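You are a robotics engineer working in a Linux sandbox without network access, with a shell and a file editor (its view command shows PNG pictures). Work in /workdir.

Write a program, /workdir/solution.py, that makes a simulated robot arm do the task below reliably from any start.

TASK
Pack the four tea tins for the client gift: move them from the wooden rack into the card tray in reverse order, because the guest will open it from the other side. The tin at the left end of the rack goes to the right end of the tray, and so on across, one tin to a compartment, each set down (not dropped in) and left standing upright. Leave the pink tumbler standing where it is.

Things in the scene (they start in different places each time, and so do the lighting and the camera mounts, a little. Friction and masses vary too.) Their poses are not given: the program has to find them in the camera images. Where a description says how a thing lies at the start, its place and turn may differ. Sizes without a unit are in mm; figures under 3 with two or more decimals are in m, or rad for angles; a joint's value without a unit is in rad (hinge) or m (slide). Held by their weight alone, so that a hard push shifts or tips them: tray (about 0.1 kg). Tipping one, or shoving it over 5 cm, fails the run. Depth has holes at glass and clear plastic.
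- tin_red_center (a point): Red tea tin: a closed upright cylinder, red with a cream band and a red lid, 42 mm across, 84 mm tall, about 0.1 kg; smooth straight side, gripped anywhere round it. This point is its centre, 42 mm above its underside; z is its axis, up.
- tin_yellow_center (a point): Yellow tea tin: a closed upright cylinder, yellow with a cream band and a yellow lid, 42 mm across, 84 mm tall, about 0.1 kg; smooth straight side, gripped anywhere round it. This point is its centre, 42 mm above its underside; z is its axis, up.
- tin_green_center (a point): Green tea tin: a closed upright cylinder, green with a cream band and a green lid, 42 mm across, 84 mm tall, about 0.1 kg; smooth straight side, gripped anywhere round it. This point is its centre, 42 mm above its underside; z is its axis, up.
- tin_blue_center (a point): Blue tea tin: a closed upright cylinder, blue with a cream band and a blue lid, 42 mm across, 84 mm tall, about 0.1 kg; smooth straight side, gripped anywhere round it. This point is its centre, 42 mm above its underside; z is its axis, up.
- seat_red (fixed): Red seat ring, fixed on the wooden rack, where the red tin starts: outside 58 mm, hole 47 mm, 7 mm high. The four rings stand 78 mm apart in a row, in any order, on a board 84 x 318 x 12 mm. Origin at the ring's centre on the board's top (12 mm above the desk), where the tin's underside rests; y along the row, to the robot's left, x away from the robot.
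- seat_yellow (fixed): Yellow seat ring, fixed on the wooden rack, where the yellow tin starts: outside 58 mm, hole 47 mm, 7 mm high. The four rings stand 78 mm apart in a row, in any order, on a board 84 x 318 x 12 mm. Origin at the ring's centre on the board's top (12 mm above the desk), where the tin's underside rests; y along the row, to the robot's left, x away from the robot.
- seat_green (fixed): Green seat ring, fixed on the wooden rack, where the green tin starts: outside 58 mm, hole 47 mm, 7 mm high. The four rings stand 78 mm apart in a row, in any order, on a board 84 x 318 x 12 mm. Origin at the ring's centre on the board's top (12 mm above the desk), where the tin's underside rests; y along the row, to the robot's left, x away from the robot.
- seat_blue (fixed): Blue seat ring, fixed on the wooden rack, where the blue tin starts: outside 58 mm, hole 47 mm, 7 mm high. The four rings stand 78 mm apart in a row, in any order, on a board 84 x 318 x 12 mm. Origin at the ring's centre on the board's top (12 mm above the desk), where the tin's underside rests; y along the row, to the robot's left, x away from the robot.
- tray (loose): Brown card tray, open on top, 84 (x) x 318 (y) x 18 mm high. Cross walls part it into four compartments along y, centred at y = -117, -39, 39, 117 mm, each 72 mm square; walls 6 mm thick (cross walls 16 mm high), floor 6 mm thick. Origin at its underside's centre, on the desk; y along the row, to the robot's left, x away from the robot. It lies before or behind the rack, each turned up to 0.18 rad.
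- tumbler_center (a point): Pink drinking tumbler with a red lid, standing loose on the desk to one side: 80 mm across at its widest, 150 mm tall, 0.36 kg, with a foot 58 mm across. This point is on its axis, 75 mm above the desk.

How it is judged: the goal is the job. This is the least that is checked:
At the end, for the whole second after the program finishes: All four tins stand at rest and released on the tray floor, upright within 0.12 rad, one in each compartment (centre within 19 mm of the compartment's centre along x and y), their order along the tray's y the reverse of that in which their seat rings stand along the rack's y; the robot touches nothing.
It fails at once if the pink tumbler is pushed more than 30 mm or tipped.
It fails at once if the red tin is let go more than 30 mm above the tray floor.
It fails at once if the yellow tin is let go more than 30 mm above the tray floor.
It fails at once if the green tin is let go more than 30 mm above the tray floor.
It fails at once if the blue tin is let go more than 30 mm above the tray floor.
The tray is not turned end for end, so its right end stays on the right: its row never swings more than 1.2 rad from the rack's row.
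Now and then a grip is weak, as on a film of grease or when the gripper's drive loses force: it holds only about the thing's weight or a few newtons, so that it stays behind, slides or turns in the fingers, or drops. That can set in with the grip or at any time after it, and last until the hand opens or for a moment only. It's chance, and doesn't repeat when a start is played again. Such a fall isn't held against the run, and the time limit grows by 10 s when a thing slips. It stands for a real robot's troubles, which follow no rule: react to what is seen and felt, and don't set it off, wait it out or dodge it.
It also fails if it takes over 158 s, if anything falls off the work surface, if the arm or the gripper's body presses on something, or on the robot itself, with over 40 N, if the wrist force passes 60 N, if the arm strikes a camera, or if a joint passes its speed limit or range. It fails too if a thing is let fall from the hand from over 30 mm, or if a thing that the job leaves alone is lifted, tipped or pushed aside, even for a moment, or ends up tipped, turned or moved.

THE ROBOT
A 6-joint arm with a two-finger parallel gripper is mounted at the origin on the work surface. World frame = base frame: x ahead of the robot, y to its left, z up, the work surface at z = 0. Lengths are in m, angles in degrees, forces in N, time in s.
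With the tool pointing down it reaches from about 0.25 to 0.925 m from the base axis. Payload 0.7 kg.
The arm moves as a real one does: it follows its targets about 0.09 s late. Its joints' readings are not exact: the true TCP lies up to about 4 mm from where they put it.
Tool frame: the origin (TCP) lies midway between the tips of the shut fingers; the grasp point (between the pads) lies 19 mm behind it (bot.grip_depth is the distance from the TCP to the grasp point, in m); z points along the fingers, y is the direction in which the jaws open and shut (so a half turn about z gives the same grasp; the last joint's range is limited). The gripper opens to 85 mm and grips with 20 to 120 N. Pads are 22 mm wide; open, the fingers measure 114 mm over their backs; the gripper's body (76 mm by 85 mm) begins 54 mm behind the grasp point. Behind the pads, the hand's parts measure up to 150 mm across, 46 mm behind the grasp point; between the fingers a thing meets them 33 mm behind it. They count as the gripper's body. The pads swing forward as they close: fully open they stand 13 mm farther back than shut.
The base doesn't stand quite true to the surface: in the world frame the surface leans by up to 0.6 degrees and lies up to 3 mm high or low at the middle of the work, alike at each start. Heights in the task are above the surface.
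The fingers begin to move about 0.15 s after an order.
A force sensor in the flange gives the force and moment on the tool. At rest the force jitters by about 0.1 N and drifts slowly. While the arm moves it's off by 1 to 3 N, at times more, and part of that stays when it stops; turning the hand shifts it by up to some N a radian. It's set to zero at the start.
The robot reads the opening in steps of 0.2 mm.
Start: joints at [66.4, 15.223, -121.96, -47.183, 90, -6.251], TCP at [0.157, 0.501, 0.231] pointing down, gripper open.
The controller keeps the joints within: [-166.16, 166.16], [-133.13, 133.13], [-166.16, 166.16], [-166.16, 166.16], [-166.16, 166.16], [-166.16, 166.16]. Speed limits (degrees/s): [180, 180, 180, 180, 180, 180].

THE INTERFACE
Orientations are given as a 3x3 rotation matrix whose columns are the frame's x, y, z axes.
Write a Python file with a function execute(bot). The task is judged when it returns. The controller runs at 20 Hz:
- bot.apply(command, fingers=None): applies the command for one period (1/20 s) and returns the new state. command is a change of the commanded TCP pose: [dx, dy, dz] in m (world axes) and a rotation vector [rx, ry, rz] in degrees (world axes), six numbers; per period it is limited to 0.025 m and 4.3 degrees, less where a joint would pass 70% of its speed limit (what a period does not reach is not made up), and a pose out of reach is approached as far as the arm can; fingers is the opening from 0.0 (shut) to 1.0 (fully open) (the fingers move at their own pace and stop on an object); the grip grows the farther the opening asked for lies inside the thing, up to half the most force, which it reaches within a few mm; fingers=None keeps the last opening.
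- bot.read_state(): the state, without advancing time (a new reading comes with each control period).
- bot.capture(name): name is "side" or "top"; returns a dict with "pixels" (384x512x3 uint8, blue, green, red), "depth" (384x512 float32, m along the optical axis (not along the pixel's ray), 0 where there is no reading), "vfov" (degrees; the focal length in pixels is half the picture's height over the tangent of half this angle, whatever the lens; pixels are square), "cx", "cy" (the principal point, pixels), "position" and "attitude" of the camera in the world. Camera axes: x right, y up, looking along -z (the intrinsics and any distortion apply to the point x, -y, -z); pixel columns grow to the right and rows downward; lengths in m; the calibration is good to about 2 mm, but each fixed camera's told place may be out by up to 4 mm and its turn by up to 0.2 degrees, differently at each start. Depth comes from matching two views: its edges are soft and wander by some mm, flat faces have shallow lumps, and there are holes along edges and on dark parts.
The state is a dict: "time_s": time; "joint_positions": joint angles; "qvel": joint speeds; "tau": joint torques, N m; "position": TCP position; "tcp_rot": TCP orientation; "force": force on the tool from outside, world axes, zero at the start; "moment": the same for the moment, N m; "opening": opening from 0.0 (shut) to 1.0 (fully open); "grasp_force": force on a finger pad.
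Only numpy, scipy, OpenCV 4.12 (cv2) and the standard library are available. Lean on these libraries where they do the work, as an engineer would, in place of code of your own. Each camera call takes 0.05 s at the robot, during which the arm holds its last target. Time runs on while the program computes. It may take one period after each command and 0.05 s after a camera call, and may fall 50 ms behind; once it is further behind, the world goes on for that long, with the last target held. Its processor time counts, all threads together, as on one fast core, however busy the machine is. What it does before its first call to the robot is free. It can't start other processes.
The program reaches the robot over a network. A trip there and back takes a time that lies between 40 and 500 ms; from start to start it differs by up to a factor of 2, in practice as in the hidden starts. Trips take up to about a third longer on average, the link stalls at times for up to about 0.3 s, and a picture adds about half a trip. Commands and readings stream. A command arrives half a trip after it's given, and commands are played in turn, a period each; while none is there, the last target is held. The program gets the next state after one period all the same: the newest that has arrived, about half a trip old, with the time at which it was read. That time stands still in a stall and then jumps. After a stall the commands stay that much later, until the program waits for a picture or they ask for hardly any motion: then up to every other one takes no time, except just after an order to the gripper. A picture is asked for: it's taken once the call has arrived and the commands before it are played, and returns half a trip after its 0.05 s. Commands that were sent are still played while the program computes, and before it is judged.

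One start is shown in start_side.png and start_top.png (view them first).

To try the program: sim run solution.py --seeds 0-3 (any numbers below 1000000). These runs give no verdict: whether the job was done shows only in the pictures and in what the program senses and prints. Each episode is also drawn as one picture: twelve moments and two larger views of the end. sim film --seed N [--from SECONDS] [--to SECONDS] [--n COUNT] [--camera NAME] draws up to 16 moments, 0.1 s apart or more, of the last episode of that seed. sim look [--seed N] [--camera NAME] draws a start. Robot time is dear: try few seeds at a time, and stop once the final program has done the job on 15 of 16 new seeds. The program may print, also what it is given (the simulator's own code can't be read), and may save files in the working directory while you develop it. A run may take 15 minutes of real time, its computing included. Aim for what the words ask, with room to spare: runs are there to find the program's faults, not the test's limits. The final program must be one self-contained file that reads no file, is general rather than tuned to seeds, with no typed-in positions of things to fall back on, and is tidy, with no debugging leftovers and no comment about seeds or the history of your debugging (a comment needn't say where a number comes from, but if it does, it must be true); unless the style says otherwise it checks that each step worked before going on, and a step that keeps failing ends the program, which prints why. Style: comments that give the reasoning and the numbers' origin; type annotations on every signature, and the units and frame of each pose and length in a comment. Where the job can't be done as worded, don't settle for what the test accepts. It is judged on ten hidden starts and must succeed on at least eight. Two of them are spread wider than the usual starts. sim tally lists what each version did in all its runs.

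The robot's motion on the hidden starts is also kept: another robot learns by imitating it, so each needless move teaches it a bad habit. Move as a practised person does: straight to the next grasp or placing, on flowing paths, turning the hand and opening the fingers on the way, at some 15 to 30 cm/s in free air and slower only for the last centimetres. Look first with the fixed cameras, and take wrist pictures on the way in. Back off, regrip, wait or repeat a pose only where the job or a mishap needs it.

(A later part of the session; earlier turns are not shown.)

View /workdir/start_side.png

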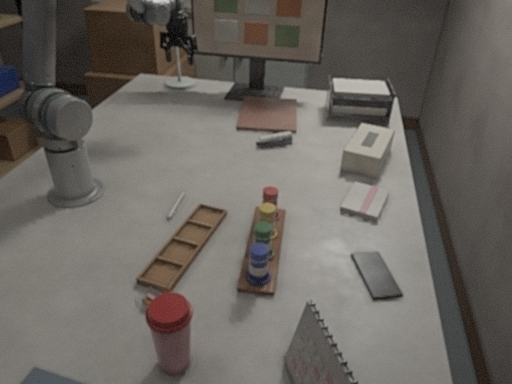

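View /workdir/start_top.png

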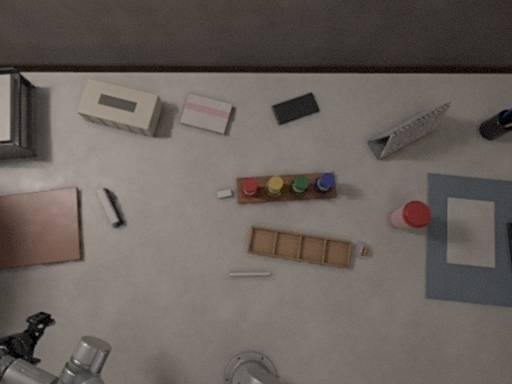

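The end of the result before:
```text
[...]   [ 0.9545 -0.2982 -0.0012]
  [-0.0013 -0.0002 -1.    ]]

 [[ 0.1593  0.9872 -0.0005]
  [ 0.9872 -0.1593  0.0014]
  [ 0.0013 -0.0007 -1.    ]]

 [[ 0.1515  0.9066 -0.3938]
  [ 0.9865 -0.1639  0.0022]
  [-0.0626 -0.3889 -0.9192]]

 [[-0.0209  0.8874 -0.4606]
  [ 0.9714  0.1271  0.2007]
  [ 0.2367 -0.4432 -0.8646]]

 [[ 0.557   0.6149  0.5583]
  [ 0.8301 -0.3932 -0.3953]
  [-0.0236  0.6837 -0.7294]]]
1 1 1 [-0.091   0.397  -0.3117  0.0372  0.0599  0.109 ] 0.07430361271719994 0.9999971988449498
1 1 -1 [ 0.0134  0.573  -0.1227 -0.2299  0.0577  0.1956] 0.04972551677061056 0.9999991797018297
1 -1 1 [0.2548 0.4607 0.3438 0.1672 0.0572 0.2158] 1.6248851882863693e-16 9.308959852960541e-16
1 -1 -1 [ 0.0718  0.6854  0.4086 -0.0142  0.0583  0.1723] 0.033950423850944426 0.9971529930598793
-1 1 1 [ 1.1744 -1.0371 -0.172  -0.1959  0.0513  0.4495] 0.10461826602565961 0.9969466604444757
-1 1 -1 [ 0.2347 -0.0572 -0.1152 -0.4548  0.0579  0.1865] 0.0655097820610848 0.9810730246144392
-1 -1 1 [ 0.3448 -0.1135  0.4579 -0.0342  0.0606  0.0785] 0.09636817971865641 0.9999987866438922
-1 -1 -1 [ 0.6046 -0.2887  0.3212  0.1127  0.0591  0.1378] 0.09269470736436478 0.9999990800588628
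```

```bash
cd /workdir; cat > exp2.py <<'E'
import numpy as np, pickle
from scipy.spatial.transform import Rotation as Ro
def execute(bot):
    s=bot.read_state()
    st={'p':s['position'].copy(),'R':s['tcp_rot'].copy(),'f':1.0,'tag':''}
    F=open('/workdir/data/e2.txt','w')
    np.set_printoptions(precision=1,suppress=True,linewidth=170)
    def step(p,R=None,f=None):
        R=st['R'] if R is None else R
        if f is not None: st['f']=f
        s=bot.apply(np.r_[p-st['p'],Ro.from_matrix(R@st['R'].T).as_rotvec(degrees=True)],st['f'])
        st['p']=np.array(p);st['R']=R
        if st['tag']: print(st['tag'],'%.2f'%s['time_s'],st['p']*1e3,s['position']*1e3,s['force'],s['moment']*10,'%.1f %.1f %.1f'%(st['f']*85,s['opening']*85,s['grasp_force']),file=F,flush=True)
        return s
    def go(p,T,R=None,f=None):
        p0=st['p'];R0=st['R'];R=R0 if R is None else R;w=Ro.from_matrix(R@R0.T).as_rotvec();n=int(T*20+.5)
        for i in range(1,n+1):
            u=i/n;u=u*u*(3-2*u);step(p0+(np.array(p)-p0)*u,Ro.from_rotvec(w*u).as_matrix()@R0,f)
    def yaw(a): return np.array([[-np.sin(a),np.cos(a),0],[np.cos(a),np.sin(a),0],[0,0,-1.]]).T
    x,y=.4715,-.0105
    go([x,y,.2],3,yaw(-.16),.8);go([x,y,.055],1.2);go(st['p'],.3);st['tag']='close'
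    for mm in (44,42.5,42,41.5,41,40.5,40,39,38,35,30,46,41.3): go(st['p'],.6,f=mm/85)
    st['tag']='lat'
    for d in (.004,-.004,0): go([x+d,y,.055],.8);go(st['p'],.3)
    st['tag']='press'
    for i in range(10):
        go(st['p']-[0,0,.0007],.1);go(st['p'],.5)
        if abs(bot.read_state()['force'][2])>38: break
    st['tag']='lift'
    go([x,y,.12],.7);go(st['p'],.6)
E
sim run exp2.py --seeds 0; awk 'NR%3==0' data/e2.txt
```

```text
seed 0: ran (21.34 s)
  peaks (forces smoothed over 0.04 s; joint_speed as a share of its limit): {'wrist_N': 54.93, 'joint_speed': 0.26}
seed 0 drawn, picture: /workdir/pics/film_7_0.png
1 run
close 4.52 [471.5 -10.5  55. ] [472.3 -10.4  55.3] [-1.3  0.3  0.1] [0.2 0.3 0.1] 44.0 67.9 0.0
close 4.67 [471.5 -10.5  55. ] [471.9 -10.3  55.2] [-1.5 -0.1 -0.3] [0.1 0.5 0.1] 44.0 67.9 0.0
close 4.82 [471.5 -10.5  55. ] [471.6 -10.3  55.1] [-1.3  0.3 -0.3] [0.2 0.3 0. ] 44.0 65.5 0.0
close 4.97 [471.5 -10.5  55. ] [470.7 -10.1  54.8] [-9.5  2.   9.6] [ 3.4 18.   0. ] 44.0 44.9 4.4
close 5.12 [471.5 -10.5  55. ] [470.  -10.   54.6] [-8.6  1.4  7.5] [ 2.7 15.8  0.1] 42.5 44.2 3.9
close 5.27 [471.5 -10.5  55. ] [470.  -10.   54.6] [-8.4  1.3  7.6] [ 2.6 15.8  0. ] 42.5 44.2 3.9
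close 5.42 [471.5 -10.5  55. ] [469.8  -9.9  54.6] [-17.7   3.   19.9] [ 6.1 35.8  0.2] 42.5 43.0 9.7
close 5.57 [471.5 -10.5  55. ] [469.   -9.8  54.3] [-14.1   1.9  15.2] [ 4.7 27.9  0.1] 42.5 42.8 7.7
close 5.72 [471.5 -10.5  55. ] [469.   -9.8  54.3] [-14.    2.3  14.8] [ 4.6 27.8  0.2] 42.0 42.8 7.7
close 5.87 [471.5 -10.5  55. ] [469.   -9.8  54.3] [-14.    2.1  15.3] [ 4.6 27.9  0.3] 42.0 42.8 7.7
close 6.02 [471.5 -10.5  55. ] [469.   -9.8  54.3] [-17.5   3.1  20.1] [ 6.  35.5  0.1] 42.0 42.3 12.7
close 6.17 [471.5 -10.5  55. ] [468.8  -9.8  54.3] [-16.8   2.8  20. ] [ 5.5 32.9  0.2] 42.0 42.3 12.5
close 6.32 [471.5 -10.5  55. ] [468.8  -9.8  54.3] [-16.3   2.6  19.7] [ 5.6 32.9  0.2] 41.5 42.3 12.5
close 6.47 [471.5 -10.5  55. ] [468.8  -9.8  54.3] [-16.6   2.8  20. ] [ 5.6 33.   0.1] 41.5 42.3 12.5
close 6.62 [471.5 -10.5  55. ] [468.8  -9.8  54.3] [-19.6   3.7  25.5] [ 6.9 40.   0.3] 41.5 42.0 19.4
close 6.77 [471.5 -10.5  55. ] [468.7  -9.7  54.3] [-19.    3.2  25.3] [ 6.5 38.2  0.2] 41.5 42.0 19.5
close 6.92 [471.5 -10.5  55. ] [468.7  -9.7  54.3] [-19.2   3.2  25.1] [ 6.5 38.1  0.1] 41.0 42.0 19.5
close 7.07 [471.5 -10.5  55. ] [468.7  -9.7  54.3] [-19.    3.3  25.3] [ 6.5 38.2  0.2] 41.0 42.0 19.5
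close 7.22 [471.5 -10.5  55. ] [468.7  -9.7  54.3] [-21.7   3.9  29.9] [ 7.5 43.6  0.1] 41.0 41.6 27.8
close 7.37 [471.5 -10.5  55. ] [468.6  -9.7  54.3] [-19.8   3.6  26.3] [ 6.8 40.   0.2] 41.0 41.6 28.3
close 7.52 [471.5 -10.5  55. ] [468.6  -9.7  54.3] [-19.6   3.3  26.4] [ 6.8 40.   0.2] 40.5 41.6 28.3
close 7.67 [471.5 -10.5  55. ] [468.6  -9.7  54.3] [-19.6   3.5  26.1] [ 6.9 39.9  0.2] 40.5 41.6 28.3
close 7.82 [471.5 -10.5  55. ] [468.6  -9.7  54.3] [-22.    4.1  31.3] [ 7.6 45.6  0.2] 40.5 41.3 37.9
close 7.97 [471.5 -10.5  55. ] [468.5  -9.7  54.4] [-20.4   3.4  27.6] [ 7.  41.8  0.1] 40.5 41.3 38.5
close 8.12 [471.5 -10.5  55. ] [468.5  -9.7  54.4] [-20.5   3.6  27.8] [ 7.  41.7  0.2] 40.0 41.3 38.5
close 8.27 [471.5 -10.5  55. ] [468.5  -9.7  54.4] [-20.4   3.8  27.8] [ 7.  41.7  0.2] 40.0 41.3 38.5
close 8.42 [471.5 -10.5  55. ] [468.5  -9.7  54.4] [-22.5   4.   32.3] [ 7.9 46.9  0.2] 40.0 41.1 49.4
close 8.57 [471.5 -10.5  55. ] [468.5  -9.7  54.4] [-20.8   3.7  28.9] [ 7.1 43.1  0.2] 40.0 41.1 49.9
close 8.72 [471.5 -10.5  55. ] [468.5  -9.7  54.4] [-20.9   3.5  28.9] [ 7.1 43.1  0.2] 39.0 41.1 49.9
close 8.87 [471.5 -10.5  55. ] [468.5  -9.7  54.4] [-21.    3.6  28.7] [ 7.1 43.1  0.1] 39.0 41.1 49.9
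close 9.02 [471.5 -10.5  55. ] [468.5  -9.7  54.4] [-22.7   3.8  32.1] [ 7.7 46.8  0.1] 39.0 40.9 56.3
close 9.17 [471.5 -10.5  55. ] [468.5  -9.7  54.4] [-22.6   3.6  31.3] [ 7.6 46.   0.1] 39.0 40.9 56.3
close 9.32 [471.5 -10.5  55. ] [468.5  -9.7  54.4] [-22.6   3.5  31.1] [ 7.5 46.   0.2] 38.0 40.9 56.3
close 9.47 [471.5 -10.5  55. ] [468.5  -9.7  54.4] [-22.6   3.4  31.3] [ 7.6 46.1  0.2] 38.0 40.9 56.3
close 9.62 [471.5 -10.5  55. ] [468.5  -9.7  54.4] [-22.6   3.5  31.3] [ 7.6 46.1  0.2] 38.0 40.9 56.3
close 9.77 [471.5 -10.5  55. ] [468.5  -9.7  54.4] [-23.    3.6  31.4] [ 7.5 46.1  0.2] 38.0 40.9 56.3
close 9.92 [471.5 -10.5  55. ] [468.5  -9.7  54.4] [-22.7   3.6  31.3] [ 7.5 46.1  0.3] 35.0 40.9 56.3
close 10.07 [471.5 -10.5  55. ] [468.5  -9.7  54.4] [-22.7   3.3  31.5] [ 7.5 46.1  0.1] 35.0 40.9 56.3
close 10.22 [471.5 -10.5  55. ] [468.5  -9.7  54.4] [-22.7   3.4  31.3] [ 7.6 46.1  0.2] 35.0 40.9 56.3
close 10.37 [471.5 -10.5  55. ] [468.5  -9.7  54.4] [-22.9   3.6  31.5] [ 7.4 46.1  0.2] 35.0 40.9 56.3
close 10.52 [471.5 -10.5  55. ] [468.5  -9.7  54.4] [-22.7   3.7  31.3] [ 7.6 46.1  0.2] 30.0 40.9 56.3
close 10.67 [471.5 -10.5  55. ] [468.5  -9.7  54.4] [-22.5   3.6  31.4] [ 7.5 46.1  0.2] 30.0 40.9 56.3
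close 10.82 [471.5 -10.5  55. ] [468.5  -9.7  54.4] [-22.7   3.6  31.2] [ 7.5 46.1  0.3] 30.0 40.9 56.3
close 10.97 [471.5 -10.5  55. ] [468.5  -9.7  54.4] [-22.8   3.6  31.5] [ 7.6 46.1  0.2] 30.0 40.9 56.3
close 11.12 [471.5 -10.5  55. ] [468.5  -9.7  54.4] [-22.9   3.4  31.3] [ 7.6 46.2  0.2] 46.0 40.9 56.3
close 11.27 [471.5 -10.5  55. ] [468.5  -9.7  54.4] [-22.6   3.6  31.3] [ 7.5 46.1  0.2] 46.0 40.9 56.3
close 11.42 [471.5 -10.5  55. ] [468.7  -9.8  54.3] [-0.7 -0.9 -0.9] [-0.2  0.7  0. ] 46.0 43.5 0.3
close 11.57 [471.5 -10.5  55. ] [468.7  -9.8  54.4] [-1.3  0.5 -0.5] [0.1 0.7 0.1] 46.0 46.0 0.2
close 11.72 [471.5 -10.5  55. ] [468.6  -9.8  54.4] [-1.5  0.4 -0.7] [0.1 0.8 0.1] 41.3 46.0 0.2
close 11.87 [471.5 -10.5  55. ] [468.6  -9.8  54.4] [-1.6  0.2 -0.4] [0.2 0.9 0. ] 41.3 46.0 0.2
close 12.02 [471.5 -10.5  55. ] [468.5  -9.7  54.3] [-10.    1.4   7. ] [ 2.8 17.3  0.1] 41.3 43.7 4.0
close 12.17 [471.5 -10.5  55. ] [468.5  -9.7  54.3] [-16.    2.7  15.6] [ 5.4 32.3  0.2] 41.3 41.8 21.6
lat 12.32 [471.9 -10.5  55. ] [468.5  -9.7  54.3] [-15.9   2.7  15.4] [ 5.4 32.3  0.2] 41.3 41.8 21.6
lat 12.47 [472.8 -10.5  55. ] [468.5  -9.7  54.3] [-16.    3.   15.7] [ 5.4 32.4  0.1] 41.3 41.8 21.6
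lat 12.62 [473.9 -10.5  55. ] [468.5  -9.7  54.3] [-15.8   2.7  15.7] [ 5.5 32.2  0.2] 41.3 41.8 21.6
lat 12.77 [474.9 -10.5  55. ] [468.5  -9.7  54.3] [-15.8   2.6  15.7] [ 5.5 32.3  0.1] 41.3 41.8 21.6
lat 12.92 [475.5 -10.5  55. ] [468.4  -9.7  54.3] [-15.8   2.3  19.9] [ 5.1 31.   0.2] 41.3 41.8 20.7
lat 13.07 [475.5 -10.5  55. ] [468.6  -9.7  54.2] [-21.4   3.6  29.8] [ 7.4 44.5  0.2] 41.3 41.8 22.7
lat 13.22 [475.5 -10.5  55. ] [468.7  -9.7  54.2] [-24.6   3.9  32.8] [ 8.3 50.6  0.3] 41.3 41.8 23.8
lat 13.37 [475.2 -10.5  55. ] [468.8  -9.8  54.2] [-25.2   3.9  33.1] [ 8.6 51.5  0.2] 41.3 41.8 24.0
lat 13.52 [473.6 -10.5  55. ] [468.8  -9.7  54.2] [-25.1   4.   33.2] [ 8.7 51.4  0.3] 41.3 41.8 24.0
lat 13.67 [471.5 -10.5  55. ] [468.8  -9.8  54.2] [-25.    3.9  32.9] [ 8.5 51.4  0.2] 41.3 41.8 24.0
lat 13.82 [469.4 -10.5  55. ] [468.8  -9.7  54.2] [-24.9   3.8  33. ] [ 8.6 51.4  0.2] 41.3 41.8 24.0
lat 13.97 [467.8 -10.5  55. ] [468.6  -9.7  54.3] [-18.4   2.8  19.1] [ 6.  35.7  0.2] 41.3 41.8 22.3
lat 14.12 [467.5 -10.5  55. ] [468.1  -9.7  54.5] [-5.   0.8 -1.1] [1.6 9.3 0. ] 41.3 41.8 19.8
lat 14.27 [467.5 -10.5  55. ] [467.8  -9.6  55.1] [-3.8  0.3 -1.8] [ 1.  5. -0.] 41.3 41.6 19.3
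lat 14.42 [467.5 -10.5  55. ] [467.6  -9.7  55.4] [-2.5  0.8 -1.7] [0.7 3.5 0.1] 41.3 41.6 19.0
lat 14.57 [468.1 -10.5  55. ] [467.6 -10.   55.4] [-2.9  0.4 -1.4] [1.4 4.2 0.2] 41.3 41.6 19.1
lat 14.72 [469.1 -10.5  55. ] [467.6 -10.1  55.4] [-2.8  0.5 -1.7] [1.4 4.2 0.1] 41.3 41.6 19.1
lat 14.87 [470.2 -10.5  55. ] [467.6 -10.1  55.4] [-3.1  0.9 -2. ] [1.4 4.2 0.2] 41.3 41.6 19.1
lat 15.02 [471.1 -10.5  55. ] [467.6 -10.1  55.4] [-3.2  0.6 -1.9] [1.4 4.2 0.2] 41.3 41.6 19.1
lat 15.17 [471.5 -10.5  55. ] [467.8 -10.2  55. ] [-6.3  1.2 -0.6] [2.2 9.8 0.1] 41.3 41.6 20.2
lat 15.32 [471.5 -10.5  55. ] [468.1 -10.2  54.6] [-8.8  1.4  0.4] [ 3.8 17.4  0.1] 41.3 41.6 21.8
lat 15.47 [471.5 -10.5  55. ] [468.3 -10.2  54.5] [-11.9   2.2   5. ] [ 5.2 23.7  0.2] 41.3 41.6 22.8
press 15.62 [471.5 -10.5  54.3] [468.3 -10.2  54.5] [-12.2   2.2   5.8] [ 5.2 24.2  0.1] 41.3 41.6 22.8
press 15.77 [471.5 -10.5  54.3] [468.3 -10.2  54.5] [-12.3   2.1   5.9] [ 5.4 24.2  0.1] 41.3 41.6 22.8
press 15.92 [471.5 -10.5  54.3] [468.3 -10.2  54.5] [-12.4   2.1   5.6] [ 5.3 24.2  0. ] 41.3 41.6 22.8
press 16.07 [471.5 -10.5  54.3] [468.3 -10.2  54.5] [-12.1   2.1   5.4] [ 5.2 24.3  0.1] 41.3 41.6 22.8
press 16.22 [471.5 -10.5  53.6] [468.3 -10.2  54.5] [-12.4   2.3   5.8] [ 5.3 24.2  0.2] 41.3 41.6 22.8
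press 16.37 [471.5 -10.5  53.6] [468.3 -10.2  54.5] [-12.2   2.3   5.8] [ 5.3 24.3  0.1] 41.3 41.6 22.8
press 16.52 [471.5 -10.5  53.6] [468.3 -10.2  54.5] [-12.5   2.5   5.9] [ 5.2 24.3  0.1] 41.3 41.6 22.8
press 16.67 [471.5 -10.5  53.6] [468.3 -10.2  54.5] [-12.2   2.3   5.7] [ 5.4 24.1  0.2] 41.3 41.6 22.8
press 16.82 [471.5 -10.5  52.9] [468.3 -10.2  54.5] [-12.1   2.4   5.5] [ 5.3 24.2  0.2] 41.3 41.6 22.8
press 16.97 [471.5 -10.5  52.9] [468.3 -10.2  54.5] [-12.4   2.2   5.5] [ 5.2 24.2  0.2] 41.3 41.6 22.8
press 17.12 [471.5 -10.5  52.9] [468.5 -10.2  54.4] [-20.2   4.5  19.3] [ 9.2 41.1  0.2] 41.3 41.6 25.3
press 17.27 [471.5 -10.5  52.9] [468.5 -10.2  54.4] [-20.5   4.7  18.9] [ 9.4 41.6  0.1] 41.3 41.6 25.5
press 17.42 [471.5 -10.5  52.2] [468.5 -10.2  54.4] [-20.6   4.4  18.9] [ 9.4 41.6  0. ] 41.3 41.6 25.5
press 17.57 [471.5 -10.5  52.2] [468.5 -10.2  54.4] [-20.6   4.5  18.7] [ 9.3 41.9  0. ] 41.3 41.6 25.5
press 17.72 [471.5 -10.5  52.2] [468.7 -10.2  54.3] [-28.9   6.9  29.8] [13.  58.2  0. ] 41.3 41.6 28.2
press 17.87 [471.5 -10.5  52.2] [468.7 -10.2  54.3] [-28.9   6.2  30.2] [13.1 59.  -0. ] 41.3 41.6 28.4
press 18.02 [471.5 -10.5  51.5] [468.7 -10.2  54.3] [-29.2   6.5  29.9] [13.2 59.   0.2] 41.3 41.6 28.4
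press 18.17 [471.5 -10.5  51.5] [468.7 -10.2  54.3] [-28.8   6.8  30.2] [13.1 59.  -0.1] 41.3 41.6 28.4
press 18.32 [471.5 -10.5  51.5] [468.9 -10.2  54.2] [-36.6   7.5  41.4] [16.6 76.1  0. ] 41.3 41.6 31.2
press 18.47 [471.5 -10.5  51.5] [468.9 -10.2  54.2] [-36.8   7.6  41. ] [16.7 76.6  0.1] 41.3 41.6 31.4
lift 18.62 [471.5 -10.5  59.6] [468.9 -10.2  54.2] [-37.1   7.6  41.5] [16.8 76.5  0.1] 41.3 41.6 31.4
lift 18.77 [471.5 -10.5  78.5] [468.9 -10.2  54.2] [-37.1   7.8  41.1] [16.7 76.5 -0.1] 41.3 41.6 31.4
lift 18.92 [471.5 -10.5 100. ] [468.2 -10.2  54.6] [-5.6  1.3 -3.4] [ 2.6 10.9  0.1] 41.3 41.6 21.0
lift 19.07 [471.5 -10.5 116.2] [469.5 -10.4  67.8] [-3.1 -0.1 -2.5] [0.1 0.3 0.1] 41.3 41.6 18.5
lift 19.22 [471.5 -10.5 120. ] [470.7 -10.6  89.9] [-2.1  0.9 -0.3] [ 0.3  0.2 -0. ] 41.3 41.6 18.5
lift 19.37 [471.5 -10.5 120. ] [471.2 -10.7 109.8] [-1.7 -0.1 -3.1] [-0.1  0.5  0. ] 41.3 41.6 18.5
lift 19.52 [471.5 -10.5 120. ] [471.7 -10.7 119.7] [-0.9  0.5 -0.9] [0.2 0.2 0. ] 41.3 41.6 18.5
lift 19.67 [471.5 -10.5 120. ] [471.2 -10.7 119.8] [-1.2  1.3 -1.6] [ 0.4  0.4 -0.1] 41.3 41.6 18.5
```

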